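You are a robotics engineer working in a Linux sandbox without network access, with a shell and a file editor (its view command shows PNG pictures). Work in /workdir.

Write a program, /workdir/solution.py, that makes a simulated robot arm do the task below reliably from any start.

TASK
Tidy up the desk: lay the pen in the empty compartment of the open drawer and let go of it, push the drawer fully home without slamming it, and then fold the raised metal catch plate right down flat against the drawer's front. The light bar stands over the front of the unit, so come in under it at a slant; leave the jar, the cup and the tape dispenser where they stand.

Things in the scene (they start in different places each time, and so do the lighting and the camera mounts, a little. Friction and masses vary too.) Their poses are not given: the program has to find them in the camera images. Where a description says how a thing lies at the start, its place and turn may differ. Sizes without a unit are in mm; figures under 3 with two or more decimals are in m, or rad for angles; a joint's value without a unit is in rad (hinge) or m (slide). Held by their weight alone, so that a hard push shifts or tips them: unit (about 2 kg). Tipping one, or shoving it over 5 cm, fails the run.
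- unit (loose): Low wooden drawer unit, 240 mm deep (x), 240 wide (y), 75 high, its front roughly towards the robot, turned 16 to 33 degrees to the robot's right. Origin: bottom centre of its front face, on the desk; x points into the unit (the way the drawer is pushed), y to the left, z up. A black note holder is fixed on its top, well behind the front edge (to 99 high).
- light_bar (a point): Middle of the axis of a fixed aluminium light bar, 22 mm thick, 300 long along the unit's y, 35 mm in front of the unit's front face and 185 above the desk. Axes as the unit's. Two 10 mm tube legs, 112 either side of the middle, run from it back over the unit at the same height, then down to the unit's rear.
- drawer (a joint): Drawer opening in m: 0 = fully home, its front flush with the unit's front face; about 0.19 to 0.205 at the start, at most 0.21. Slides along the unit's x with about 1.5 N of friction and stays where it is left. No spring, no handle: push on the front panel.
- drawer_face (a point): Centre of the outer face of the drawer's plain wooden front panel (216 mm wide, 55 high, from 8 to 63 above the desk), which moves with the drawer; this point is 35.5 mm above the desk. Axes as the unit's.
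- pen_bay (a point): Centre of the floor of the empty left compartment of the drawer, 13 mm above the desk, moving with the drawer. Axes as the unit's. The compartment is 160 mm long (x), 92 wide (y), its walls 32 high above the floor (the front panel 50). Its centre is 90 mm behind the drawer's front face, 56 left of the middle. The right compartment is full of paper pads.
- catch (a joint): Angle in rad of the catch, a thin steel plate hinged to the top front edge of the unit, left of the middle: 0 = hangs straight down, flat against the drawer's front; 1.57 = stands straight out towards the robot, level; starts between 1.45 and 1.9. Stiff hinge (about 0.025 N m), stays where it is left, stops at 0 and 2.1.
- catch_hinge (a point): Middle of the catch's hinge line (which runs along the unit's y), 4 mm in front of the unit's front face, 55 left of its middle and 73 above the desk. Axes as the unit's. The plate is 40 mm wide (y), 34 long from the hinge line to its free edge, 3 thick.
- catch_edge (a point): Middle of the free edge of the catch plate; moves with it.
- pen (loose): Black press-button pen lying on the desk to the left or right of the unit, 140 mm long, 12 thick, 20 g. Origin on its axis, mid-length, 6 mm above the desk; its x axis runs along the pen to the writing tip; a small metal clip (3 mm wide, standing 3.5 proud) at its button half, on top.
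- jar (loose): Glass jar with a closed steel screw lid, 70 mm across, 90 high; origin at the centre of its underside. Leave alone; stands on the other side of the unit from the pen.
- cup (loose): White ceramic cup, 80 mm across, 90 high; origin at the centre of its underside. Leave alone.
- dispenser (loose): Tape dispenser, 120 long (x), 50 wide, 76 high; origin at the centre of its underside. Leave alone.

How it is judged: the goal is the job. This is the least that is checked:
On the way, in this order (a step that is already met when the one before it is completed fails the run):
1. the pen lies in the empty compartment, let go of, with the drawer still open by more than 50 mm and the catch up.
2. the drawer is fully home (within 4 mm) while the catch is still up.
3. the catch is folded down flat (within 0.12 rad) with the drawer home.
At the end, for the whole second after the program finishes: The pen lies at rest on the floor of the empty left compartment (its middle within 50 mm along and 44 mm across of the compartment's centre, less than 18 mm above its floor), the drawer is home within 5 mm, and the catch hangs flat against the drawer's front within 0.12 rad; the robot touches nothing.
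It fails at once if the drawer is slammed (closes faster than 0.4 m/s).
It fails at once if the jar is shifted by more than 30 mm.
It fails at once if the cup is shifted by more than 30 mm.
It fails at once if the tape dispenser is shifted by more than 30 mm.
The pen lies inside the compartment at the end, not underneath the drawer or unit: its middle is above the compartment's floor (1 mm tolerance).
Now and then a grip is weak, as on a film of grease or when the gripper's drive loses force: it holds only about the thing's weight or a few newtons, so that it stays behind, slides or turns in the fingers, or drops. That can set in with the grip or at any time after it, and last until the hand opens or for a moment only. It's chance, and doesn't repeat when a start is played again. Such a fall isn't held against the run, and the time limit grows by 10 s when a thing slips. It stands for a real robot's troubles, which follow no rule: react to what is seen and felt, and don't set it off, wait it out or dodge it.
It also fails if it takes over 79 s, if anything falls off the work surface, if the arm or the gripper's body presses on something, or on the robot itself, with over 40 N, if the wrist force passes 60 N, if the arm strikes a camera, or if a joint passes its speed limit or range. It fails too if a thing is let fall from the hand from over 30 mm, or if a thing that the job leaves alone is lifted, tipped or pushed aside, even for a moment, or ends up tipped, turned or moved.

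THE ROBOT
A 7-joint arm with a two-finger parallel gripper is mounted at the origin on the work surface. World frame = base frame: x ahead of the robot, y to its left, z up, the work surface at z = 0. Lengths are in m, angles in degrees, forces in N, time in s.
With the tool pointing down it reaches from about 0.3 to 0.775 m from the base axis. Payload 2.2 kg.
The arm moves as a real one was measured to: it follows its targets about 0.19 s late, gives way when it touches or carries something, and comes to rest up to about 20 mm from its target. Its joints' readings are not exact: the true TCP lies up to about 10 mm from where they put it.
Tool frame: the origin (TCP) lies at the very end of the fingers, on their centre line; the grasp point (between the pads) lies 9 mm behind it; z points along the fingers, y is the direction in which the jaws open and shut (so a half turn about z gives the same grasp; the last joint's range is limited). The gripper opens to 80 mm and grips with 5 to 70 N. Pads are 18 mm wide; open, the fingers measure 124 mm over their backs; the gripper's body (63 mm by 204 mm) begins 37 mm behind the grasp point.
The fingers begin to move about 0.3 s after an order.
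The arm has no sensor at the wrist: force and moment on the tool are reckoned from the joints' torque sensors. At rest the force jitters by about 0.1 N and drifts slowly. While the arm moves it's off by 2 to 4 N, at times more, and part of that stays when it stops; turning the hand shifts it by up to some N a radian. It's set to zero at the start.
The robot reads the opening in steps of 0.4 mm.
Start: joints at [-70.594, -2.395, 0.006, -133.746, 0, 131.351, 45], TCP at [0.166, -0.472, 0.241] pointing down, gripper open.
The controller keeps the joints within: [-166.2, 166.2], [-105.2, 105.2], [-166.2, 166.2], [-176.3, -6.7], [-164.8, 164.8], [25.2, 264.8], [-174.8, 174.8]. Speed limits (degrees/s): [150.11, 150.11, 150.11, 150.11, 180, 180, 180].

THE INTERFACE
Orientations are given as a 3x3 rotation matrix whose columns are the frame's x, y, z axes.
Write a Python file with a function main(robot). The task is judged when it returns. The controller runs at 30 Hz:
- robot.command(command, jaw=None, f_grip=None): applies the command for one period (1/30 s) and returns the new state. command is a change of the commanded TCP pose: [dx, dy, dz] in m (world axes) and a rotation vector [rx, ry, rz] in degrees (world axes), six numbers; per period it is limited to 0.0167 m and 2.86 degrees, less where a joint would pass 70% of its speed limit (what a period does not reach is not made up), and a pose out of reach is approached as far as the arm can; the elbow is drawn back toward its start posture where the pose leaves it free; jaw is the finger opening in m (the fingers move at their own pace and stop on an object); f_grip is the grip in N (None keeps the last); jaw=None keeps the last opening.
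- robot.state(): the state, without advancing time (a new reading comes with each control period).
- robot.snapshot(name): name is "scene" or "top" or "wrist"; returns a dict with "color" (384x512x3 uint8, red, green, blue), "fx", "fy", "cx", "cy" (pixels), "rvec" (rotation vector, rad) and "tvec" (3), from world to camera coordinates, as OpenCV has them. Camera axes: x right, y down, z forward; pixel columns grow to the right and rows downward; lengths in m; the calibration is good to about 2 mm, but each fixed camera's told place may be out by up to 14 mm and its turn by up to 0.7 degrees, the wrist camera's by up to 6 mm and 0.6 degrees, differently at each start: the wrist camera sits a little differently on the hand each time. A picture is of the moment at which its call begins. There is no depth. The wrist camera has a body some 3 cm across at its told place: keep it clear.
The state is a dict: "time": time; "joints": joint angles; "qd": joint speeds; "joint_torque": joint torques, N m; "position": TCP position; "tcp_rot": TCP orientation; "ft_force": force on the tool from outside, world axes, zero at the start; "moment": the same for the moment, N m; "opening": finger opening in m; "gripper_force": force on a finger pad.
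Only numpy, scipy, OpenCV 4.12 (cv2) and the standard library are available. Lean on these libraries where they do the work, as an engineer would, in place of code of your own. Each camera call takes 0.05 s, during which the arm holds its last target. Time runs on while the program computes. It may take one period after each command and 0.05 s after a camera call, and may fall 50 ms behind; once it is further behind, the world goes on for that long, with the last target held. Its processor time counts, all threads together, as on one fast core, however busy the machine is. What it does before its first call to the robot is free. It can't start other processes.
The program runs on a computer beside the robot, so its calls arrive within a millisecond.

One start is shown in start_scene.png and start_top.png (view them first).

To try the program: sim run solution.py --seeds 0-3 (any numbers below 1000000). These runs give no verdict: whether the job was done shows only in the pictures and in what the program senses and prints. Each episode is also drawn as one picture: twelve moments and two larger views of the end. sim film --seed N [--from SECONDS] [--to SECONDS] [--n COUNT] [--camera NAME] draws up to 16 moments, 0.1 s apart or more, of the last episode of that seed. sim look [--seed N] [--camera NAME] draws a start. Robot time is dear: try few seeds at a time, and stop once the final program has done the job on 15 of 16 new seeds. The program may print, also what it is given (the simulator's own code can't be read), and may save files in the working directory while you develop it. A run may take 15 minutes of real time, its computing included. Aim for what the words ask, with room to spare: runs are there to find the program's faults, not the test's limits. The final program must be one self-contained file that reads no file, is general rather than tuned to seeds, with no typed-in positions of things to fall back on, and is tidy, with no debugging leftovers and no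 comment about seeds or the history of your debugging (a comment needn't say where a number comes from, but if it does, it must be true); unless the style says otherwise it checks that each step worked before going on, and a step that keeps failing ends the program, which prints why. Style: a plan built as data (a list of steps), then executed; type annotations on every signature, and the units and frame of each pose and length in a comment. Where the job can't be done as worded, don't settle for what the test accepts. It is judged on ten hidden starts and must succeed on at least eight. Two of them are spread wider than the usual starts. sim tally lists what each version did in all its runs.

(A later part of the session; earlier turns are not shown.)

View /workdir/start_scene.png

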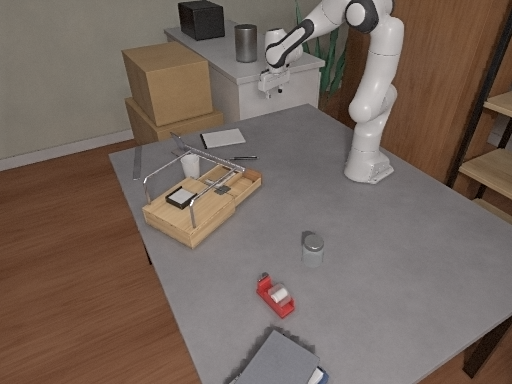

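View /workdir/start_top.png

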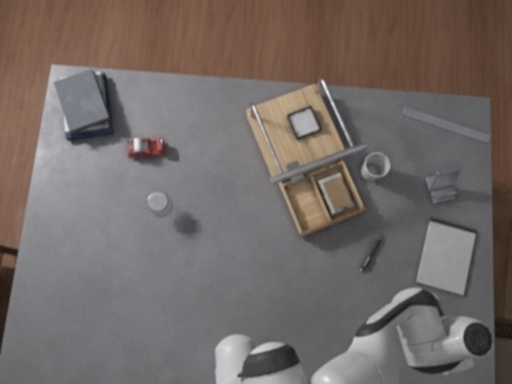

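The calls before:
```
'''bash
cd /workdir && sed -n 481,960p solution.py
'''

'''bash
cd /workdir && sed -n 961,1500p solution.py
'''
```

```text


def match_pen(view: View, rough: Array) -> tuple[float, Array]:
    """How well the pen's edges can be matched near a rough level pose, and where (world)."""
    step, half = 0.0005, np.array([160, 36])  # the pattern's half size in steps
    points, slopes = grid(rough, 0.108, 0.03, step), []
    for values, faint in ((view.paleness, 0.05), (np.clip(view.warmth, 0.1, 0.4), 0.02)):
        strip = view.sample(values, points)
        slope = np.dstack([ndimage.gaussian_filter(strip, 1.3, axis) for axis in ((0, 1), (1, 0))])
        slopes.append(slope / (np.linalg.norm(slope, axis=2, keepdims=True) + faint))
    slopes = np.dstack(slopes)
    eye, (marks, paler, outward), matches = local(rough, view.frame[:3, 3]), pen_edges(), []
    for yaw in np.add.outer([0, 180], np.arange(-6, 7, 1.2)).ravel():
        rotation = turn("z", yaw)
        rays = marks @ rotation.T - eye
        cells = np.round((eye - rays * eye[2] / rays[:, 2:])[:, :2] / step + half).astype(int)
        cells = np.clip(cells, 0, 2 * half)
        ways = np.hstack([paler @ rotation[:2, :2].T, outward @ rotation[:2, :2].T])
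        pattern = np.zeros((*(2 * half[::-1] + 1), 4), np.float32)
        np.add.at(pattern, tuple(cells.T[::-1]), ways)
        _, peak, _, corner = cv2.minMaxLoc(cv2.matchTemplate(slopes, pattern, cv2.TM_CCORR))
        # The outline of the metal ends, brighter or darker than the ground, tells tip from button.
        ends = np.abs(np.sum(slopes[tuple((cells + corner).T[::-1])][:, :2] * ways[:, 2:], axis=1))
        matches.append((peak + 2.5 * ends[~paler.any(axis=1)].sum(), peak,
                        pose(points[tuple(half + corner)[::-1]], rough[:3, :3] @ rotation)))
    A, B = (max(m, key=lambda match: match[0]) for m in (matches[:11], matches[11:]))
    print("   pen score %.2f (%.2f) / %.2f (%.2f)" % (A[0], A[1], B[0], B[1]), end=" ")
    return max(matches, key=lambda match: match[0])[1:]


def find_pen(view: View, around: Array, reach: float, mask: Array, least: float) -> Array | None:
    """Pose (world) of the pen in a wrist picture, or None; its x axis points to the tip.

    It is sought within `reach` (m) of `around` (m, world) and taken to lie level at that height;
    `mask` marks the pixels to ignore. Dark stripes are the candidates, shadows among them; the pen
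    is the one, not the colour of wood, with the best score for darkness and edges over `least`.
    """
    step, best, best_score = 0.002, None, least
    points = grid(pose(around), reach, reach, step)
    penalty = np.maximum(view.sample(mask, points), ~view.sees(points)) * np.float32(0.5)
    pale = view.sample(cv2.blur(view.paleness, (3, 3)), points)
    for rough, darkness in itertools.islice(find_stripes(pale, points, step, 0.6, penalty), 5):
        if np.median(view.sample(view.warmth, grid(rough, 0.045, 0.003, 0.001))) < 0.3:
            edges, pen = match_pen(view, rough)
            print("total %.2f" % (edges + 2 * darkness), (pen[:2, 3] * 1e3).round())
            if edges + 2 * darkness > best_score:
                best, best_score = pen, edges + 2 * darkness
            if best_score > least + 0.6:  # beyond doubt
                break
    return best


def triangulate_pen(eyes: Sequence[Array], sightings: Sequence[Array]) -> Array:
    """The pen's pose from its level sightings (poses) from two places (m), all in one frame."""
    normal = np.cross(sightings[1][:3, 0], sightings[1][:3, 3] - eyes[1])  # of a plane through it
    rays = apply(sightings[0], [[-0.05, 0, 0], [0.05, 0, 0]]) - eyes[0]
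    back, front = eyes[0] + rays * ((eyes[1] - eyes[0]) @ normal / (rays @ normal))[:, None]
    along = front - back
    pitch = -np.degrees(np.arcsin(along[2] / np.linalg.norm(along)))
    return pose((back + front) / 2, turn("z", heading(along)) @ turn("y", pitch))


def mount_error(view: View, tool: Array, jaw: float) -> Array:
    """Shift (m, tool frame) from the wrist camera's told place to where it sees the pads from."""
    brightness, seen, expected = view.brightness, [], []
    down, right = cv2.Sobel(brightness, -1, 0, 1), cv2.Sobel(brightness, -1, 1, 0)
    for side in (1, -1):
        expected.append(apply(tool, PAD_MARK - [0, side * jaw / 2, 0]))
        top_edge, inner_edge = np.zeros((2, 61, 61), np.float32)
        top_edge[30, 30 - side * np.arange(4, 28)] = -1
        inner_edge[34:44, 30] = side
        score = (np.maximum(cv2.filter2D(down, -1, top_edge), 0)
                 * np.maximum(cv2.filter2D(right, -1, inner_edge), 0))
        origin = view.project(expected[-1]).round().astype(int) - 38
        window = score[origin[1]:origin[1] + 77, origin[0]:origin[0] + 77]
        near_peak = window * (window > 0.7 * window.max())
        seen.append(origin + ndimage.center_of_mass(near_peak)[::-1])
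    rays = view.rays(seen)
    pads = view.frame[:3, 3] + rays.mean(axis=0) * jaw / np.linalg.norm(rays[0] - rays[1])
    error = (np.mean(expected, axis=0) - pads) @ tool[:3, :3]
    if not np.linalg.norm(error) < 0.014:
        raise StepFailed("the wrist camera does not see the finger pads where they should be")
    return error


def hand_mask(view: View, tool: Array, jaw: float, with_pen: bool = False) -> Array:
    """1 on the pixels that the fingers (and a held pen) cover, else 0."""
    parts = [corners((-0.012, side * (jaw / 2 - 0.003), 0.002),
                     (0.012, side * (jaw / 2 + 0.026), -0.04)) for side in (-1, 1)]
    if with_pen:
        parts.append(corners((-0.02, -0.009, -0.012), (0.085, 0.009, 0.002)))
    return silhouette(view, [apply(tool, part) for part in parts])


def silhouette(view: View, solids: Sequence[Array]) -> Array:
    """1 on the pixels that convex solids (corner points, m, world) cover, else 0."""
    mask = np.zeros(view.image.shape[:2], np.float32)
    for solid in solids:
        hull = cv2.convexHull(np.round(view.project(solid) * 16).astype(np.int32))
        cv2.fillConvexPoly(mask, hull, 1.0, shift=4)
    return mask


def edge_samples(unit: Unit) -> tuple[Array, Array, Array, Array]:
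    """Points (m, unit frame) on the unit's edges; their tangents, kinds and whether they slide.

    An "outline" edge may stand against the background, a "lit" one parts a front from the
    brighter top behind it, and a "faint" one has wood of either shade on both sides.
    """
    edges = [(a, b, "outline", index > 0) for index, box in enumerate(unit.boxes())
             for a, b in itertools.combinations(box, 2) if np.count_nonzero(a - b) == 1]
    face, across = -unit.opening, [(0, UNIT_TOP, "lit", False)]
    if unit.opening > 0.03:
        across += [(0, UNIT_TOP - BOARD, "faint", False), (face, PANEL_TOP, "lit", True),
                   (face + PANEL_THICK, PANEL_TOP, "faint", True)]
    else:
        across += [(face, z, "faint", True) for z in (PANEL_BOTTOM, PANEL_TOP)]
        edges += [((face, y, PANEL_BOTTOM), (face, y, PANEL_TOP), "faint", True)
                  for y in (-DRAWER_HALF, DRAWER_HALF)]
    if unit.opening > 0.18:
        across += [(face + BAY_X[1], WALL_TOP, "faint", True)]
    edges += [((x, -0.104, z), (x, 0.104, z), *flags) for x, z, *flags in across]
    rows = [(point, np.subtract(b, a), *flags) for a, b, *flags in edges
            for point in line(a, b, 0.004)[1:-1] if point[0] < 0.06]
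    points, tangents, kinds, sliding = map(np.array, zip(*rows))
    return points, tangents / np.linalg.norm(tangents, axis=1)[:, None], kinds, sliding


def find_edges(view: View, unit: Unit, mask: Array, search: int,
               wanted: Sequence[str]) -> tuple[Array, ...]:
    """Seek the `wanted` kinds of edge within `search` pixels of their place, outside `mask`.

    Returns, for those in sight: the point (m, unit frame), whether it slides with the drawer, the
    edge's normal in the picture, the pixel where it was found, and whether it is distinct.
    """
    points, tangents, kinds, sliding = edge_samples(unit)
    pixels, along, behind = (view.project(apply(unit.frame, points + offset))
                             for offset in (0, 1e-3 * tangents, [1e-3, 0, 0]))
    normals = (along - pixels)[:, ::-1] * [1, -1] / np.linalg.norm(along - pixels, axis=1)[:, None]
    solid = silhouette(view, [apply(unit.frame, box) for box in unit.boxes()])
    inward = read(solid, pixels[:, None] + np.array([[-2], [2]]) * normals[:, None]) @ [-1, 1]
    rearward = np.sign(np.sum((behind - pixels) * normals, axis=1))
    plates = np.vstack([plate_outline(angle) for angle in (0, 45, 90, 110)])
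    covered = np.maximum(mask, silhouette(view, [apply(unit.frame, plates)]))
    usable = (view.sees(apply(unit.frame, points)) & np.isin(kinds, wanted)
              & ((kinds == "outline") == (np.abs(inward) > 0.9)))

    reach, blur = np.arange(-search - 1, search + 1.1, 0.5), max(1.5, search / 6)
    probes = pixels[:, None] + reach[:, None] * normals[:, None]
    wood = 3 * view.tint if search <= FINE_SEARCH else view.woodiness
    woodier, brighter = (ndimage.gaussian_filter1d(read(values, probes), blur, order=1) * blur
                         for values in (wood, view.brightness))
    response = np.select([kinds[:, None] == "outline", kinds[:, None] == "lit"],
                         [woodier * inward[:, None], brighter * rearward[:, None]], np.abs(brighter))
    response *= np.exp(-0.3 * (reach / search) ** 2)
    usable &= read(covered, probes).max(axis=1) == 0
    found = pixels + reach[response.argmax(axis=1), None] * normals
    distinct = response.max(axis=1) > 0.018
    return tuple(each[usable] for each in (points, sliding, normals, found, distinct))


def align_edges(view: View, unit: Unit, mask: Array, searches: Sequence[int],
                doubt: Sequence[float], guides: Sequence[str]) -> tuple[float, Unit]:
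    """One try of `fit_unit`, its wide passes led by the `guides` kinds of edge.

    Returns the share of the edges that match the picture in the end, and the unit.
    """
    place, height, opening = doubt
    spread = np.array([place, place, height, 4 * height, 4 * height, 3 * place, opening])
    start, change = unit, np.zeros(7)

    def changed(by: Array) -> Unit:
        offset = pose(by[:3], Rotation.from_rotvec(by[3:6]).as_matrix())
        return Unit(start.frame @ offset, start.opening + by[6])

    def errors(by: Array) -> Array:
        trial = changed(by)
        slid = apply(trial.frame, shut - np.outer(sliding, [trial.opening, 0, 0]))
        return np.sum((view.project(slid) - found) * normals, axis=1)[distinct]

    def misfit(by: Array) -> Array:
        robust = np.arcsinh(errors(by) * 4 / search)  # outliers count for little
        return np.r_[robust * 0.4, by / spread]  # neighbours share their errors

    for search in searches:
        wanted = ("outline", "lit", "faint") if search <= FINE_SEARCH else guides
        points, sliding, normals, found, distinct = find_edges(view, unit, mask, search, wanted)
        if distinct.sum() < 25:
            return 0.0, unit
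        shut = points + np.outer(sliding, [unit.opening, 0, 0])
        change = optimize.least_squares(misfit, change, x_scale=spread, ftol=1e-4).x
        unit = changed(change)
    return np.sum(np.abs(errors(change)) < 1.5) / len(points), unit


def fit_unit(view: View, unit: Unit, mask: Array, searches: Sequence[int],
             doubt: Sequence[float]) -> Unit:
    """Refine the unit's pose and opening so that its edges lie on those in the picture.

    `searches` are the pixel ranges of the successive passes. `doubt` (m) says how far off its
    place, its height and its opening may be. `mask` marks the pixels to ignore.
    """
    fits = []
    for guides in (["outline"], ["outline", "lit"]):  # the lighting decides which works better
        fits.append(align_edges(view, unit, mask, searches, doubt, guides))
        if fits[-1][0] > 0.9:
            break
    agreeing, unit = max(fits, key=lambda fit: fit[0])
    unit.__dict__["agree"] = agreeing
    if agreeing < 0.45:
        raise StepFailed(f"only {agreeing:.0%} of the unit's edges match the picture")
    return unit


def measure_opening(view: View, unit: Unit) -> Unit:
    """Slide the case along the wide-open drawer to where its lit top begins in the picture."""
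    points = grid(unit.drawer @ pose([USUAL_OPENING, -0.025, UNIT_TOP]), 0.02, 0.045, 0.0005)
    profile = np.median(np.exp(view.sample(view.brightness, points)), axis=0)
    if view.sees(points).mean() < 0.75:
        return unit
    edge = points[0, ndimage.gaussian_filter1d(profile, 2, order=1).argmax()]
    opening = float(local(unit.drawer, edge)[0])
    return Unit(unit.drawer @ pose([opening, 0, 0]), opening)


def catch_angle(view: View, unit: Unit) -> float:
    """The catch's angle (degrees): where the plate's outline best parts metal from wood.

    Two angles put the free edge equally low in the picture; its width tells them apart.
    """
    angles, scores = np.arange(-9.0, 121.0), []
    sight = HINGE - local(unit.frame, view.frame[:3, 3])
    below = np.cross([0, 1, 0], sight) / np.linalg.norm(sight)  # across the line of sight
    outward = np.repeat([[0, -1, 0], below, [0, 1, 0]], 12, axis=0)[:, None]
    probes = outward * (np.array([[-1.5], [-0.5], [0.5], [1.5]]) * 0.001 + [0, PLATE_SHOWS[0], 0])
    probes = np.vstack([probes + [0, shift, 0] for shift in np.linspace(-0.002, 0.002, 9)])
    for angle in angles:
        outline = plate_outline(angle) + np.outer([0, 1, 1, 0], below) * PLATE_SHOWS[1]
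        rim = np.concatenate(np.linspace(outline[:-1], outline[1:], 14, axis=1)[:, 1:-1])
        warmth = view.sample(view.warmth, apply(unit.frame, np.tile(rim, (9, 1))[:, None] + probes))
        scores.append((np.clip(warmth, 0.05, 0.45) @ [-1, -1, 1, 1]).reshape(9, -1).sum(1).max())
    return float(angles[np.argmax(scores)])


def measure_grasp(view: View, tool: Array, lean: float) -> tuple[float, float]:
    """How the pen is held, seen against wood, if the hand leans on it by `lean` (degrees).

    Returns its offset (m) as in `Grasp`, and how far (m) the barrel is from where that lean puts
    it, by its width in the picture; 0 if too little of the barrel shows.
    """
    axis, grip = turn("y", lean)[:, 0], np.array([0, 0, -GRIP_DEPTH])
    rows = np.arange(int(view.project(apply(tool, PAD_MARK))[1]) - 12)
    ends = view.project(apply(tool, [grip, grip + PEN_HALF * axis]))
    columns, offsets = np.polyval(np.polyfit(ends[:, 1], ends[:, 0], 1), rows), np.arange(-48, 49)
    pixels = np.dstack(np.broadcast_arrays(columns[:, None] + offsets, rows[:, None]))
    core = ndimage.uniform_filter1d(read(view.warmth, pixels), 4)[:, np.abs(offsets) < 16]
    wood = np.flatnonzero(ndimage.median_filter(core.min(axis=1), 5) > 0.2)
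    if not wood.size or wood[-1] > len(rows) - 10:
        raise StepFailed("the pen's end is not in sight")
    eye, rays = local(tool, view.frame[:3, 3]), view.rays(np.c_[columns, rows]) @ tool[:3, :3]
    lengths, depths = np.array([np.linalg.solve(np.c_[axis, -ray][::2], (eye - grip)[::2])
                                for ray in rays[wood[-1]:]]).T
    slope = ndimage.gaussian_filter(read(view.tint, pixels[wood[-1]:]), (2, 1), order=(0, 1))
    left, right = offsets[slope.argmin(axis=1)], offsets[slope.argmax(axis=1)]
    from_end = lengths[0] - lengths
    barrel = (from_end > PEN_HALF - CONE_X + 0.002) & (from_end < 0.04)
    if barrel.sum() < 15:
        return PEN_HALF - lengths[0], 0.0
    middle = np.median((left + right)[(from_end > 0.003) & (from_end < 0.008)]) / 2
    half = min(np.median(middle - left[barrel]), np.median(right[barrel] - middle))  # no clip
    seen_depth = view.matrix[0, 0] * BARREL_WIDTH / max(2 * half, 1)
    return PEN_HALF - lengths[0], float(seen_depth - depths[barrel].mean())


# ------------------------------------------------------------------------------------ motion

def joint_frames(joints: Array) -> Array:
    """World poses of the arm's seven joints at the given angles (degrees); z is each one's axis."""
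    frames = [pose()]
    for (a, d, alpha), angle in zip(LINKS, joints):
        frames.append(frames[-1] @ pose([a, 0, 0], turn("x", alpha))
                      @ pose([0, 0, d], turn("z", angle)))
    return np.array(frames[1:])


def path_through(poses: Sequence[Array], speed: float, spin: float) -> list[Array]:
    """World poses, one per period, at `speed` (m/s) and `spin` (degrees/s), rounding corners."""
    knots = np.array([to_coords(each) for each in poses])
    legs = np.diff(knots, axis=0)
    times = np.r_[0, np.cumsum(np.maximum(np.linalg.norm(legs[:, :3], axis=1) / speed,
                                          np.linalg.norm(legs[:, 3:], axis=1) / spin) + 1e-6)]
    ticks = np.arange(-4, times[-1] * RATE + 6) / RATE
    path = np.array([np.interp(ticks, times, column) for column in knots.T]).T
    return [from_coords(each) for each in ndimage.uniform_filter1d(path, 9, axis=0, mode="nearest")]


class Arm:
    """Moves the tool along world poses, making up for the arm's friction and sag."""

    def __init__(self, robot: Any) -> None:
        self.robot = robot
        self.state = robot.state()
        self.targets = deque([self.tool] * LAG_TICKS, maxlen=LAG_TICKS)  # world poses, newest last
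        self.error = np.zeros(6)  # m and degrees, world axes
        self.sliding = np.zeros(7)  # -1 to 1: which way each joint is being driven
        self.jaw, self.grip = JAW_OPEN, GRIP_FORCE  # m and N, as ordered
        self.holding = False
        self.mount = np.zeros(3)  # m, tool frame: correction of the wrist camera's place

    @property
    def tool(self) -> Array:
        """The measured tool pose (world)."""
        return pose(self.state["position"], self.state["tcp_rot"])

    @property
    def target(self) -> Array:
        """The tool pose (world) that is being aimed at."""
        return self.targets[-1]

    def friction_lead(self, step: Array) -> Array:
        """Extra command that carries reversing joints across their dead band.

        `step` and the result are a shift (m) and a rotation vector (degrees) in world axes.
        """
        frames, to_si = joint_frames(self.state["joints"]), np.repeat([1, np.pi / 180], 3)
        axes = frames[:, :3, 2]
        jacobian = np.c_[np.cross(axes, self.state["position"] - frames[:, :3, 3]), axes].T
        joint_step = np.degrees(np.linalg.pinv(jacobian, rcond=0.02) @ (step * to_si))
        before = self.sliding
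        self.sliding = np.clip(before + np.clip(joint_step / 0.15, -0.6, 0.6), -1, 1)
        stiffness = jacobian.T @ (TOOL_STIFFNESS[:, None] * jacobian) + np.diag(JOINT_STIFFNESS)
        return jacobian @ np.linalg.solve(stiffness, FRICTION * (self.sliding - before)) / to_si

    def tick(self, target: Array) -> None:
        """One control period towards `target` (world), with PI feedback on the measured pose."""
        tool = self.tool
        error = np.mean([difference(self.targets[age], tool) for age in range(4)], axis=0)
        step = difference(target, self.target) + 0.07 * error
        command = step + 0.3 * (error - self.error) + self.friction_lead(step)
        self.error = error
        self.targets.append(target)
        self.state = self.robot.command(command, jaw=self.jaw, f_grip=self.grip)
        if self.holding and self.state["opening"] < 1.3 * PEN_RADIUS:
            self.holding = False
            raise StepFailed("the pen slipped out of the fingers")

    def check_bump(self) -> None:
        """Stop and fail if the wrist feels more force than any step calls for."""
        if np.linalg.norm(self.state["ft_force"]) > BUMP_FORCE:
            self.relax()
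            raise StepFailed("the hand bumped into something")

    def move(self, *poses: Array, speed: float = 0.3, spin: float = 75.0,
             precision: float | None = 0.002) -> None:
        """Move through world poses at `speed` (m/s) and `spin` (degrees/s).

        Then see that the tool rests within about `precision` (m) of the last, unless that is None.
        """
        for target in path_through([self.target, *poses], speed, spin):
            self.tick(target)
            self.check_bump()
        if precision is not None and (miss := self.settle(precision)) > precision + 0.005:
            raise StepFailed(f"the arm stays {miss * 1000:.0f} mm from its target")

    def move_to_look(self, *poses: Array) -> None:
        """Move through world poses to a viewpoint, which may lie a little out of reach."""
        self.move(*poses, precision=None)
        self.settle(0.005)

    def settle(self, precision: float) -> float:
        """Wait a while for the tool to rest within `precision` (m); return how far off it is."""
        for _ in range(int(1.5 * RATE)):
            before = self.tool
            self.tick(self.target)
            error = difference(self.target, self.tool)
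            miss = max(np.linalg.norm(error[:3]), np.radians(np.linalg.norm(error[3:])) * 0.1)
            if miss < precision and np.linalg.norm(difference(self.tool, before)[:3]) < 0.0004:
                break
        return miss

    def relax(self) -> None:
        """Take back the part of the target that the arm has not reached."""
        here = self.tool
        command = difference(here, self.target) - 0.3 * self.error
        self.targets.extend([here] * LAG_TICKS)
        self.error = np.zeros(6)
        self.state = self.robot.command(command)

    def touch_down(self, distance: float) -> None:
        """Sink until the wrist feels a support, but by `distance` (m) at most."""
        start, speed, felt = self.target, 0.02, []
        for count in range(1, int(distance / speed * RATE) + LAG_TICKS + 4):
            self.tick(shifted(start, [0, 0, -min(count * speed / RATE, distance)]))
            felt.append(self.state["ft_force"][2])
            if count > LAG_TICKS and min(felt[-2:]) > np.median(felt[:-2]) + TOUCH_FORCE:
                self.relax()
                return

    def push_to_stop(self, path: Sequence[Array], rise: float) -> None:
        """Push with the open fingers along `path` (world poses) until the thing meets its stop.

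        That is when the force on the pads, which is far steadier than the wrist's, stays `rise`
        (N) above what it took to keep the thing moving.
        """
        felt = []
        for target in [*path, *[path[-1]] * LAG_TICKS]:
            self.tick(target)
            self.check_bump()
            if self.state["gripper_force"] > 0.2:
                felt.append(self.state["gripper_force"])
                if len(felt) > 5 and min(felt[-3:]) > min(np.median(felt), MOST_DRAG) + rise:
                    break
        self.relax()

    def set_jaw(self, jaw: float) -> None:
        """Open or close to `jaw` (m) and wait until the fingers have stopped."""
        self.jaw, openings = jaw, []
        for count in range(int(2.5 * RATE)):
            self.tick(self.target)
            openings.append(self.state["opening"])
            stalled = count > 0.5 * RATE and np.ptp(openings[-4:]) < 0.0005
            if stalled or abs(openings[-1] - jaw) < 0.001:
                return

    def look(self) -> tuple[View, Array]:
        """A wrist picture with the camera's place corrected, and the mask of the hand in it."""
        self.state = self.robot.state()
        view = View.of(self.robot.snapshot("wrist"))
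        view = replace(view, frame=shifted(view.frame, self.tool[:3, :3] @ self.mount))
        return view, hand_mask(view, self.tool, self.state["opening"], self.holding)


# ------------------------------------------------------------------------------------ the job

@dataclass(frozen=True)
class Grasp:
    """How the hand holds the pen, in a pen frame whose x axis points away from the camera."""
    offset: float  # m from the pen's middle towards the camera
    lean: float  # degrees: the hand leans towards the camera's side
    roll: float = 0.0  # degrees about the pen
    skew: float = 0.0  # degrees about the vertical: the closing jaws turn the pen by this

    @property
    def tool(self) -> Array:
        """The tool's pose (pen frame)."""
        rotation = turn("z", self.skew) @ turn("x", self.roll) @ hand_rotation(0, self.lean)
        return pose([-self.offset, 0, 0], rotation) @ pose([0, 0, GRIP_DEPTH])

    @property
    def jaw(self) -> float:
        """The opening (m) with which the fingers come down round the pen."""
        return JAW_PICK + 2 * PAD_HALF * np.tan(np.radians(abs(self.skew)))

    @property
    def cost(self) -> float:
        """How much clearance (m) it must gain to be preferred to a plain grip in the middle."""
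        return 0.12 * self.offset + 0.0005 * abs(self.roll) + 0.00015 * abs(self.skew)


GRASPS = sorted((Grasp(offset, 7 - 330 * offset, roll, skew)  # the lean keeps the wrist off the bar
                 for offset in (0.007, 0.016, 0.025, 0.035) for roll in (0, -4, 4, -8, 8)
                 for skew in (0, -13, 13, -26, 26)), key=lambda grasp: grasp.cost)


def lies_in_bay(pen: Array) -> bool:
    """Whether a pen at this pose (drawer frame) lies in the bay, with neither end on a wall."""
    low, high = np.transpose([BAY_X, BAY_Y, (0, FLOOR + PEN_RADIUS + 0.014)])
    ends = apply(pen, [[-0.05, 0, 0], [0.05, 0, 0]])
    return bool(np.all((ends > low) & (ends < high)))


def pen_gap(pen: Array, obstacles: Array) -> float:
    """Least distance (m) from a pen at world pose `pen` to the obstacles."""
    return float(np.min(box_distance(local(pen, obstacles[:, :3]), 0, (PEN_HALF, 0, 0))
                        - obstacles[:, 3]) - PEN_RADIUS)


def room_from_above(tool: Array, jaw: float, obstacles: Array) -> float:
    """Least clearance (m) of the hand as it comes straight down to world pose `tool`."""
    near = obstacles[np.linalg.norm(obstacles[:, :2] - tool[:2, 3], axis=1) < 0.15]
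```

```text
    wrist_yaw = to_coords(tool)[3] - heading(tool[:3, 3])
    if not (-105 < wrist_yaw < 208 and in_reach(tool[:3, 3])):  # the last joint's range, the arm's
        return -np.inf
    if not len(near):
        return AMPLE_ROOM
    return min(AMPLE_ROOM, *(clearance(shifted(tool, [0, 0, rise]), jaw, near)
                             for rise in (0, 0.035, 0.07, 0.1)))


def plan_grasp(pen: Array, obstacles: Array) -> tuple[Array, Grasp, float]:
    """The best grasp of a pen at world pose `pen`: its pen frame, itself, its clearance (m)."""
    frames = sorted((pen, pen @ pose(rotation=turn("z", 180))),  # camera towards the base first
                    key=lambda frame: -frame[:2, 0] @ pen[:2, 3])
    best, best_score = (pen, GRASPS[0], -np.inf), -np.inf
    for grasp, (frame, turning) in itertools.product(GRASPS, zip(frames, (0.0, 0.002))):
        cost = grasp.cost + turning
        if AMPLE_ROOM - cost <= best_score:
            continue
        room = room_from_above(frame @ grasp.tool, grasp.jaw, obstacles)
        if grasp.skew:
            turned = frame @ grasp.tool @ np.linalg.inv(replace(grasp, skew=0).tool)
            room = min(room, pen_gap(turned, obstacles))
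        if room - cost > best_score:
            best, best_score = (frame, grasp, room), room - cost
    return best


def plan_sweep(pen: Array, obstacles: Array) -> tuple[Array, float, Array, float]:
    """The best sideways push of a hemmed-in pen (world pose): squarely, or else at one end.

    Returns the tool's first pose (world), the opening (m), the push (m, world) and the
    clearance (m). The hand may lean away from what hems the pen in, its camera uppermost.
    """
    touches = [(0.0, 0.05, 0), (0.0, 0.074, 0)]  # place along the pen (m), opening (m), hand's twist
    touches += itertools.product((-0.045, 0.045), [JAW_PUSH], (0, -30, 30))
    stances = [(180, 0), (180, 10), (0, 0), (0, 12), (0, 24), (0, 36)]  # flip and lean (degrees)
    best, best_score = (pen, JAW_PUSH, np.zeros(3), -np.inf), -np.inf
    for (along, jaw, twist), side, (flip, lean) in itertools.product(touches, (1, -1), stances):
        cost = 0.0001 * lean + 0.01 * jaw + 0.1 * abs(along)
        if AMPLE_ROOM - cost <= best_score:
            continue
        away = side * pen[:3, 1]
        rotation = (turn("z", heading(away) + twist) @ turn("y", lean) @ turn("z", flip)
                    @ CAMERA_BEHIND)
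        behind = (PEN_RADIUS * np.tan(np.radians(45 + lean / 2)) + 0.005
                  + PAD_HALF * np.cos(np.radians(lean)) + TIP_THICK * np.sin(np.radians(abs(twist))))
        tip_height = PAD_HALF * np.sin(np.radians(lean)) - PEN_RADIUS
        start, push = pose(apply(pen, [along, -side * behind, tip_height]), rotation), away * 0.07
        swung = pen @ pose([-along, 0, 0], turn("z", 35 * side * np.sign(along))) @ pose([along, 0, 0])
        room = min(pen_gap(swung, obstacles) if along else pen_gap(shifted(pen, push), obstacles) - 0.015,
                   *(room_from_above(shifted(start, push * part), jaw, obstacles)
                     for part in (0, 0.5, 1)))
        if room - cost > best_score:
            best, best_score = (start, jaw, push, room), room - cost
    return best


class Job:
    """The steps of the job, and what is known of the scene (all poses in the world frame)."""

    def __init__(self, robot: Any) -> None:
        self.robot = robot
        self.arm = Arm(robot)
        self.home = self.arm.tool
        self.unit: Unit
        self.top: View  # the top picture, its camera shifted to agree with the wrist camera
        self.clutter: Array  # obstacle rows
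        self.pen: Array  # where the pen was last seen or held
        self.picked_at: Array  # tool pose in which the pen was gripped
        self.picked_from: Array  # the pen's pose then
        self.grasp: Grasp
        self.not_the_pen: list[Array] = []  # places (m) where a close look found no pen
        self.seen_from_top = True  # the pen's pose comes from the top camera
        self.stowed = False  # the pen has been seen lying in the bay
        self.catch = CATCH_UP[1]  # degrees

    # Poses.

    def obstacles(self) -> Array:
        """Obstacle rows (m, world) of everything but the pen."""
        return np.vstack([self.unit.obstacles(), self.clutter])

    def over_desk(self, frame: Array, height: float) -> Array:
        """A pose raised or lowered to `height` (m) above the desk."""
        return shifted(frame, [0, 0, self.unit.frame[2, 3] + height - frame[2, 3]])

    def hand_yaw(self, x: float, y: float) -> float:
        """The yaw (degrees, unit frame) for the upright hand over x, y (m, drawer frame)."""
        bearing = heading(apply(self.unit.drawer, [x, y, 0])) - heading(self.unit.frame[:3, 0])
        return min(BAY_YAW, bearing + MOST_YAW)

    def carrying(self, x: float, y: float, z: float, pitch: float) -> Array:
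        """Tool pose with the pen's middle at x, y, z (m, drawer frame), far end pitched down."""
        yaw = self.hand_yaw(0.06, y)
        x -= np.clip(0.003 - self.grasp.offset, 0, 0.007)  # a grip far along nears the light bar
        if z > PANEL_TOP:  # up here, more yaw swings the hand's body towards the light bar
            x -= BODY_HALF[1] * np.radians(BAY_YAW - yaw)
        rotation = turn("z", yaw) @ turn("y", pitch) @ turn("x", BAY_ROLL)
        return self.unit.drawer @ pose([x, y, z], rotation) @ self.grasp.tool

    def route_to_bay(self) -> list[Array]:
        """Tool poses from above the place of the pick to above the bay.

        The route stays low, so that a slipping pen does not fall far, if the light bar allows.
        """
        frame, obstacles = self.unit.frame, self.obstacles()

        def drawn_back(tool: Array) -> Array:
            excess = local(frame, tool[:3, 3])[0] - (BAR_X - 0.135)  # there it can turn freely
            return shifted(tool, frame[:3, 0] * -max(excess, 0))

        lifted, over_bay = self.over_desk(self.picked_at, LOW), self.carrying(*OVER_BAY)
        ending = [drawn_back(over_bay), over_bay]
        low = [lifted, drawn_back(lifted), *ending]
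        if all(clearance(tool, JAW_RELEASE, obstacles) > 0.015 and np.hypot(*tool[:2, 3]) > 0.31
               for tool in path_through(low[:-1], 0.6, 200)):
            return low
        return [lifted, self.over_desk(lifted, HIGH), self.over_desk(ending[0], HIGH), *ending]

    def pushing(self, rotation: Array, opening: float, y: float = PUSH_Y,
                jaw: float = JAW_OPEN) -> Array:
        """Tool pose with the left fingertip at `y` on the drawer's face, `opening` out (all m)."""
        point = np.array([-opening, y, PUSH_Z])
        return self.unit.frame @ fingertip_pose(rotation, jaw, point, np.array([-1.0, 0, 0]))

    def on_plate(self, angle: float, gap: float = 0.0) -> Array:
        """Tool pose with the left fingertip `gap` (m) off the catch, that being at `angle`."""
        along, out = plate_axes(angle)
        point = HINGE + along * 0.022 + out * (PLATE_THICK / 2 + gap)
        return self.unit.frame @ fingertip_pose(slant_rotation(), JAW_OPEN, point, out)

    # The pen.

    def locate_unit(self) -> None:
        """Calibrate the wrist camera and find the unit, first from the top, then from close by."""
        arm = self.arm
        arm.move(self.home, precision=None)
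        arm.mount += mount_error(arm.look()[0], arm.tool, arm.state["opening"])
        top = View.of(self.robot.snapshot("top"))
        hidden = arm_mask(top, arm.state["joints"])
        self.unit = rough = fit_unit(top, find_unit(top), hidden, (5, 5), (0.01, 0.0005, 0.001))
        for _ in range(2):  # look again if the top camera was far out
            aimed = self.unit.drawer[:3, 3]
            self.survey(0.095, 0.01, 0.03)
            if np.linalg.norm((self.unit.drawer[:3, 3] - aimed)[:2]) < 0.022:
                break
        self.top = replace(top, frame=shifted(
            top.frame, (self.unit.drawer[:3, 3] - rough.drawer[:3, 3]) * [1, 1, 0]))
        self.clutter = find_clutter(self.top, self.unit, hidden)
        self.pen = find_pen_from_top(self.top, hidden, [])

    def survey(self, x: float, y: float, doubt: float) -> tuple[View, Array]:
        """Measure the open drawer, up to `doubt` (m) out, from over x, y (m, drawer frame).

        Returns the picture and the mask of the hand in it.
        """
        self.rise_to(self.unit.drawer @ pose([x, y, HIGH], hand_rotation(self.hand_yaw(x, y), -6)))
        view, mask = self.arm.look()
        unit = fit_unit(view, self.unit, mask, (50, 25, 12, 6, 4), (doubt, 0.006, 0.001))
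        self.unit = fit_unit(view, measure_opening(view, unit), mask, (4, 3), (0.003, 0.003, 0.001))
        return view, mask

    def rise_to(self, goal: Array) -> None:
        """Rise, backing away from the light bar if over the drawer, and go to the high `goal`."""
        arm, frame = self.arm, self.unit.frame
        x, y, z = local(frame, arm.target[:3, 3])
        if z < LOW + 0.02:
            back = min(0.0, BAR_X - 0.1 - x) if abs(y) < DRAWER_HALF else 0.0
            arm.move(self.over_desk(shifted(arm.target, frame[:3, 0] * back), LOW), speed=0.2,
                     precision=None)
        arm.jaw = JAW_OPEN
        arm.move_to_look(self.over_desk(arm.target, HIGH), goal)

    def pen_on_unit(self) -> bool:
        """Whether some of the pen, as last known, is over the unit or its drawer."""
        return bool(self.unit.covers(apply(self.pen, line((-0.06, 0, 0), (0.06, 0, 0)))).any())

    def locate_pen(self) -> None:
        """Measure the pen's pose from above, and note whether it lies in the bay."""
        arm, searches = self.arm, [self.seek_on_desk, self.seek_on_unit]
        if arm.holding:
            self.put_pen_back()
        if self.seen_from_top:
            searches.pop()
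        elif self.pen_on_unit():
            searches.reverse()
        if any(search() for search in searches):
            self.seen_from_top, self.not_the_pen = False, []
            return
        if self.seen_from_top:
            self.not_the_pen.append(self.pen[:3, 3])
        arm.move(self.home, precision=0.01)
        top = replace(self.top, image=self.robot.snapshot("top")["color"])
        self.pen = find_pen_from_top(top, arm_mask(top, arm.state["joints"]), self.not_the_pen)
        self.seen_from_top = True
        raise StepFailed("the pen is not where it was expected")

    def sight_on_desk(self, reach: float) -> Array | None:
        """The pen's pose if it is seen on the desk within `reach` (m) of its last known place."""
        view, mask = self.arm.look()
        unit = silhouette(view, [apply(self.unit.frame, box) for box in self.unit.boxes()])
        around = self.over_desk(self.pen, PEN_RADIUS)[:3, 3]
        return find_pen(view, around, reach, np.maximum(mask, unit), DESK_SCORE)

    def seek_on_desk(self) -> bool:
        """Look for the pen round its last known place, with the hand turned ready to grip it."""
        frame, grasp, _ = plan_grasp(self.pen, self.obstacles())
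        self.rise_to(self.over_desk(frame @ Grasp(0.02, 0, skew=grasp.skew).tool, HIGH))
        pen = self.sight_on_desk(0.18)
        if pen is None:
            return False
        miss = pen[:3, 1] @ (pen - self.pen)[:3, 3]  # m, across the pen
        if self.seen_from_top and abs(miss) < 0.025:  # the things near by are as far out
            self.clutter[:, :3] += pen[:3, 1] * miss
        self.pen = pen
        return True

    def seek_on_unit(self) -> bool:
        """Look for the pen in and on the drawer, from two places so as to get its height."""
        place, eyes, sightings = np.array([0.085, -0.01]), [], []  # all in the drawer frame
        for _ in range(2):
            view, mask = self.survey(*place, 0.008)
            view = replace(view, frame=np.linalg.inv(self.unit.drawer) @ view.frame)
            guesses = (find_pen(view, np.array([0.09, 0.02, z + PEN_RADIUS]), 0.17, mask, WOOD_SCORE)
                       for z in (FLOOR, WALL_TOP))
            pen = next((guess for guess in guesses if guess is not None), None)
            if pen is None:
                return False
            eyes, sightings = eyes + [view.frame[:3, 3]], sightings + [pen]
            place = place + pen[:2, 1] * np.copysign(0.06, pen[:2, 1] @ [-1, 1])  # across the pen
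        pen = triangulate_pen(eyes, sightings)
        print("   pen", (apply(pen, [[-0.064, 0, 0], [0.064, 0, 0]]) * 1000).round().tolist())
        self.pen, self.stowed = self.unit.drawer @ pen, lies_in_bay(pen)
        return True

    def pen_is_raised(self) -> bool:
        """Whether the pen was last seen in or on the unit rather than on the desk."""
        return bool(self.pen[2, 3] - self.unit.frame[2, 3] > PEN_RADIUS + 0.002)

    def grasp_merit(self) -> float:
        """The best grasp's clearance less its cost (m)."""
        _, grasp, room = plan_grasp(self.pen, self.obstacles())
        return room - grasp.cost

    def pen_is_free(self) -> bool:
        """Whether the pen needs no moving before it can be gripped."""
        return self.stowed or self.pen_is_raised() or self.grasp_merit() > 0.002

    def sweep_pen(self) -> None:
        """Push a hemmed-in pen sideways into the open, if that leaves the hand more room."""
        arm = self.arm
        start, jaw, push, room = plan_sweep(self.pen, self.obstacles())
        if room < max(self.grasp_merit() + 0.005, -0.002):
            return
        arm.jaw = jaw
        arm.move(self.over_desk(start, HIGH), shifted(start, [0, 0, 0.05]), spin=65,
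                 precision=0.004)
        arm.move(shifted(start, [0, 0, 0.014]), speed=0.1)
        arm.touch_down(0.028)
        low = shifted(arm.target, [0, 0, 0.002])
        arm.move(low, shifted(low, push), speed=0.05, precision=None)
        self.pen = shifted(self.pen, push)
        self.locate_pen()

    def pick_pen(self) -> None:
        """Feel for the surface with the fingers astride the pen, grip it and lift it."""
        arm = self.arm
        frame, grasp, room = plan_grasp(self.pen, self.obstacles())
        print("  ", grasp, round(room * 1000))
        raised = self.pen_is_raised()  # then the tips may touch what it rests on, or feel nothing
        if room < (-0.004 if raised else -0.002):
            raise StepFailed("there is no room for the hand round the pen")
        arm.jaw, arm.grip = grasp.jaw, GRIP_FORCE
        overlook = shifted(frame @ grasp.tool, [0, 0, 0.1 + 2.5 * grasp.offset])  # all of the pen
        arm.move_to_look(self.over_desk(overlook, HIGH), overlook)
        closer = None if raised else self.sight_on_desk(0.09)
        if closer is not None:
            frame = closer @ pose(rotation=turn("z", 180 * (closer[:3, 0] @ frame[:3, 0] < 0)))
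        self.pen = frame
        arm.move(shifted(frame @ grasp.tool, [0, 0, 0.014]), speed=0.15)
        arm.touch_down(0.018 if raised else 0.03)
        arm.set_jaw(0.0)
        if not 1.5 * PEN_RADIUS < arm.state["opening"] < 2.9 * PEN_RADIUS:
            arm.set_jaw(JAW_RELEASE)
            raise StepFailed("the fingers did not close on the pen")
        arm.holding, self.grasp = True, Grasp(grasp.offset, grasp.lean)
        self.picked_at, self.picked_from = arm.target, arm.target @ np.linalg.inv(self.grasp.tool)

    def carry_pen(self) -> None:
        """Bring the pen to above the bay, and measure the drawer and how the pen is held."""
        arm, route = self.arm, self.route_to_bay()
        try:
            arm.move(route[0], speed=0.15, precision=None)
            arm.move(*route[1:], speed=0.22, precision=0.003)
        finally:
            if arm.tool[2, 3] > self.picked_at[2, 3] + 0.02:
                self.pen = self.over_desk(arm.tool @ np.linalg.inv(self.grasp.tool), PEN_RADIUS)
        view, mask = arm.look()
        offset, sag = measure_grasp(view, arm.tool, self.grasp.lean)
        print("   held", round(offset * 1e3, 1), round(sag * 1e3, 1))
        if abs(offset - self.grasp.offset) > 0.016 or not -0.02 < sag < 0.012:
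            raise StepFailed("the pen has slid or turned in the fingers")
        self.grasp = replace(self.grasp, offset=offset)
        self.unit = fit_unit(view, self.unit, mask, (40, 20, 10, 6, 4, 3), (0.008, 0.002, 0.001))
        obstacles = self.unit.obstacles()
        print("   room", round(min(clearance(self.carrying(*point), JAW_RELEASE, obstacles) for point in INTO_BAY) * 1000, 1))

    def put_pen_back(self) -> None:
        """Lay a badly held pen down where it came from, with a grip light enough to level it."""
        arm, route = self.arm, self.route_to_bay()
        if self.unit.covers(arm.target[:3, 3]):
            arm.move(*route[-2::-1], speed=0.22, precision=0.005)
        else:
            arm.move(route[0], speed=0.15, precision=0.005)
        arm.grip = 8.0
        self.pen = self.picked_from
        arm.move(shifted(self.picked_at, [0, 0, 0.002]), speed=0.08)
        arm.holding = False
        arm.set_jaw(JAW_PICK)

    def lay_pen(self) -> None:
        """Thread the pen under the catch, set it on the bay's floor and let go."""
        arm, path = self.arm, [self.carrying(*point) for point in INTO_BAY]
        self.pen = path[-1] @ np.linalg.inv(self.grasp.tool)
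        arm.move(*path[:2], speed=0.06, spin=20)
        arm.move(*path[2:], speed=0.035, spin=14, precision=None)
        arm.touch_down(0.016)
        arm.holding = False
        arm.set_jaw(JAW_RELEASE)

    # The drawer and the catch.

    def start_drawer(self) -> None:
        """Push the drawer half way with the hand upright: it is too near the base to slant it."""
        arm, yaw, half_way = self.arm, self.hand_yaw(-0.05, 0.05), 0.09
        pushes = [(self.pushing(hand_rotation(yaw, -12), self.unit.opening + 0.022, y, JAW_PUSH),
                   self.pushing(hand_rotation(yaw, 5), half_way, y, JAW_PUSH))
                  for y in (0.065, 0.09, 0.04)]
        start, end = max(pushes, key=lambda push: min(
            room_from_above(tool, JAW_PUSH, self.clutter) for tool in push))
        arm.jaw = JAW_PUSH
        arm.move(self.over_desk(start, LOW), start, speed=0.25, precision=0.004)
        arm.move(end, speed=0.08, precision=0.005)
        self.unit = replace(self.unit, opening=half_way)
        arm.move(shifted(end, self.unit.frame[:3, 0] * -0.03), speed=0.2, precision=None)
        arm.jaw = JAW_OPEN

    def slant_hand(self) -> None:
        """Tilt the hand low down and in the arm's own plane, where the wrist does not flip over."""
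        upright, tilted = apply(self.unit.frame, [[-0.168, 0.04, 0.09], [-0.135, 0.04, 0.105]])
        self.arm.move(pose(upright, hand_rotation(heading(upright), 5)), speed=0.2, precision=0.005)
        self.arm.move(pose(tilted, hand_rotation(heading(tilted), 45)), spin=40, precision=None)

    def inspect_front(self) -> None:
        """Measure the unit, its drawer and its catch from in front, with the hand slanted."""
        viewpoint = pose([-0.105 - 0.3 * self.unit.opening, 0.05, 0.155], slant_rotation(46))
        self.arm.move(self.unit.frame @ viewpoint, speed=0.2, spin=45, precision=0.004)
        view, mask = self.arm.look()
        self.unit = fit_unit(view, self.unit, mask, (50, 25, 12, 6, 4, 3), (0.015, 0.005, 0.008))
        self.catch = catch_angle(view, self.unit)
        print(f"  drawer open {self.unit.opening * 1000:.1f} mm, catch at {self.catch:.0f} degrees")

    def shut_drawer(self) -> None:
        """Push the drawer home, the last of the way at a crawl, with the catch between the fingers."""
        arm, rotation = self.arm, slant_rotation()
        eased = SLANT - 130 * self.unit.opening  # far out, the full slant would cramp the elbow
        start = self.pushing(slant_rotation(eased), self.unit.opening + 0.02)
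        near, beyond = self.pushing(rotation, 0.016), self.pushing(rotation, -0.01)
        arm.move(shifted(start, [0, 0, 0.05]), start, speed=0.2, spin=45, precision=0.004)
        arm.push_to_stop(path_through([start, near], 0.06, 45)
                         + path_through([near, beyond], 0.014, 45), 0.4)
        print("   felt", (local(self.pushing(rotation, 0), arm.tool[:3, 3]) @ rotation.T * 1000).round(1))
        arm.move(self.pushing(rotation, 0.06), speed=0.15, precision=None)
        self.unit = replace(self.unit, opening=0.0)
        self.inspect_front()

    def fold_catch(self) -> None:
        """Sweep the left fingertip round the hinge until the plate lies against the drawer."""
        arm, start = self.arm, self.on_plate(self.catch, 0.009)
        arc = [self.on_plate(angle) for angle in np.linspace(self.catch, 20, 8)]
        beyond = shifted(arc[-1], self.unit.frame[:3, 0] * 0.018)
        arm.move(shifted(start, self.unit.frame[:3, :3] @ [-0.04, 0, 0.01]), start, speed=0.15)
        arm.push_to_stop(path_through([start, *arc], 0.03, 45)
                         + path_through([arc[-1], beyond], 0.012, 45), 0.9)
        print("   felt", (local(self.on_plate(0), arm.tool[:3, 3]) @ slant_rotation().T * 1000).round(1))
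        arm.move(self.on_plate(0, 0.05), speed=0.15, precision=None)
        self.inspect_front()


@dataclass(frozen=True)
class Step:
    """One step of the plan. Its action raises StepFailed if it notices that it went wrong."""
    name: str
    action: Callable[[], None]
    skip: Callable[[], bool] = lambda: False  # true if there is no need for the step
    check: Callable[[], bool] = lambda: True  # true if, by what was measured, the step worked
    retry_from: str = ""  # the step to go back to after a failure, if not this one
    tries: int = 3


def make_plan(job: Job) -> list[Step]:
    """The steps of the job, in order."""
    def stowed() -> bool:
        return job.stowed

    def drawer_home() -> bool:
        return job.unit.opening < 0.0035

    find_pen_again = {"retry_from": "find the pen", "tries": 4}
    return [
        Step("find the unit", job.locate_unit, tries=2),
        Step("find the pen", job.locate_pen, tries=4),
        Step("make room round the pen", job.sweep_pen, job.pen_is_free, **find_pen_again),
        Step("grip the pen", job.pick_pen, stowed, **find_pen_again),
        Step("carry the pen", job.carry_pen, stowed, **find_pen_again),
        Step("lay the pen in the bay", job.lay_pen, stowed, **find_pen_again),
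        Step("see the pen lie in the bay", job.locate_pen, stowed, stowed, **find_pen_again),
        Step("push the drawer half way", job.start_drawer, tries=2),
        Step("slant the hand", job.slant_hand, tries=2),
        Step("see the catch stand up", job.inspect_front, check=lambda: job.catch > 60, tries=2),
        Step("push the drawer home", job.shut_drawer, check=drawer_home),
        Step("fold the catch", job.fold_catch, check=lambda: job.catch < 6 and drawer_home()),
    ]


def execute(plan: Sequence[Step], clock: Callable[[], float]) -> None:
    """Run the plan, going back after a failed step; stop when one step has failed too often."""
    names, failures, index = [step.name for step in plan], Counter(), 0
    while index < len(plan):
        step = plan[index]
        try:
            if not step.skip():
                step.action()
                if not step.check():
                    raise StepFailed("what is seen afterwards is not as it should be")
                print(f"{clock():5.1f} s  done: {step.name}")
            index += 1
        except StepFailed as failure:
            failures[step.name] += 1
            print(f"{clock():5.1f} s  failed: {step.name}: {failure}")
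            if failures[step.name] >= step.tries:
                print(f"Giving up: '{step.name}' has failed {step.tries} times.")
                return
            index = names.index(step.retry_from or step.name)
    print("The desk is tidy.")


def main(robot: Any) -> None:
    """Tidy the desk."""
    execute(make_plan(Job(robot)), lambda: robot.state()["time"])
```

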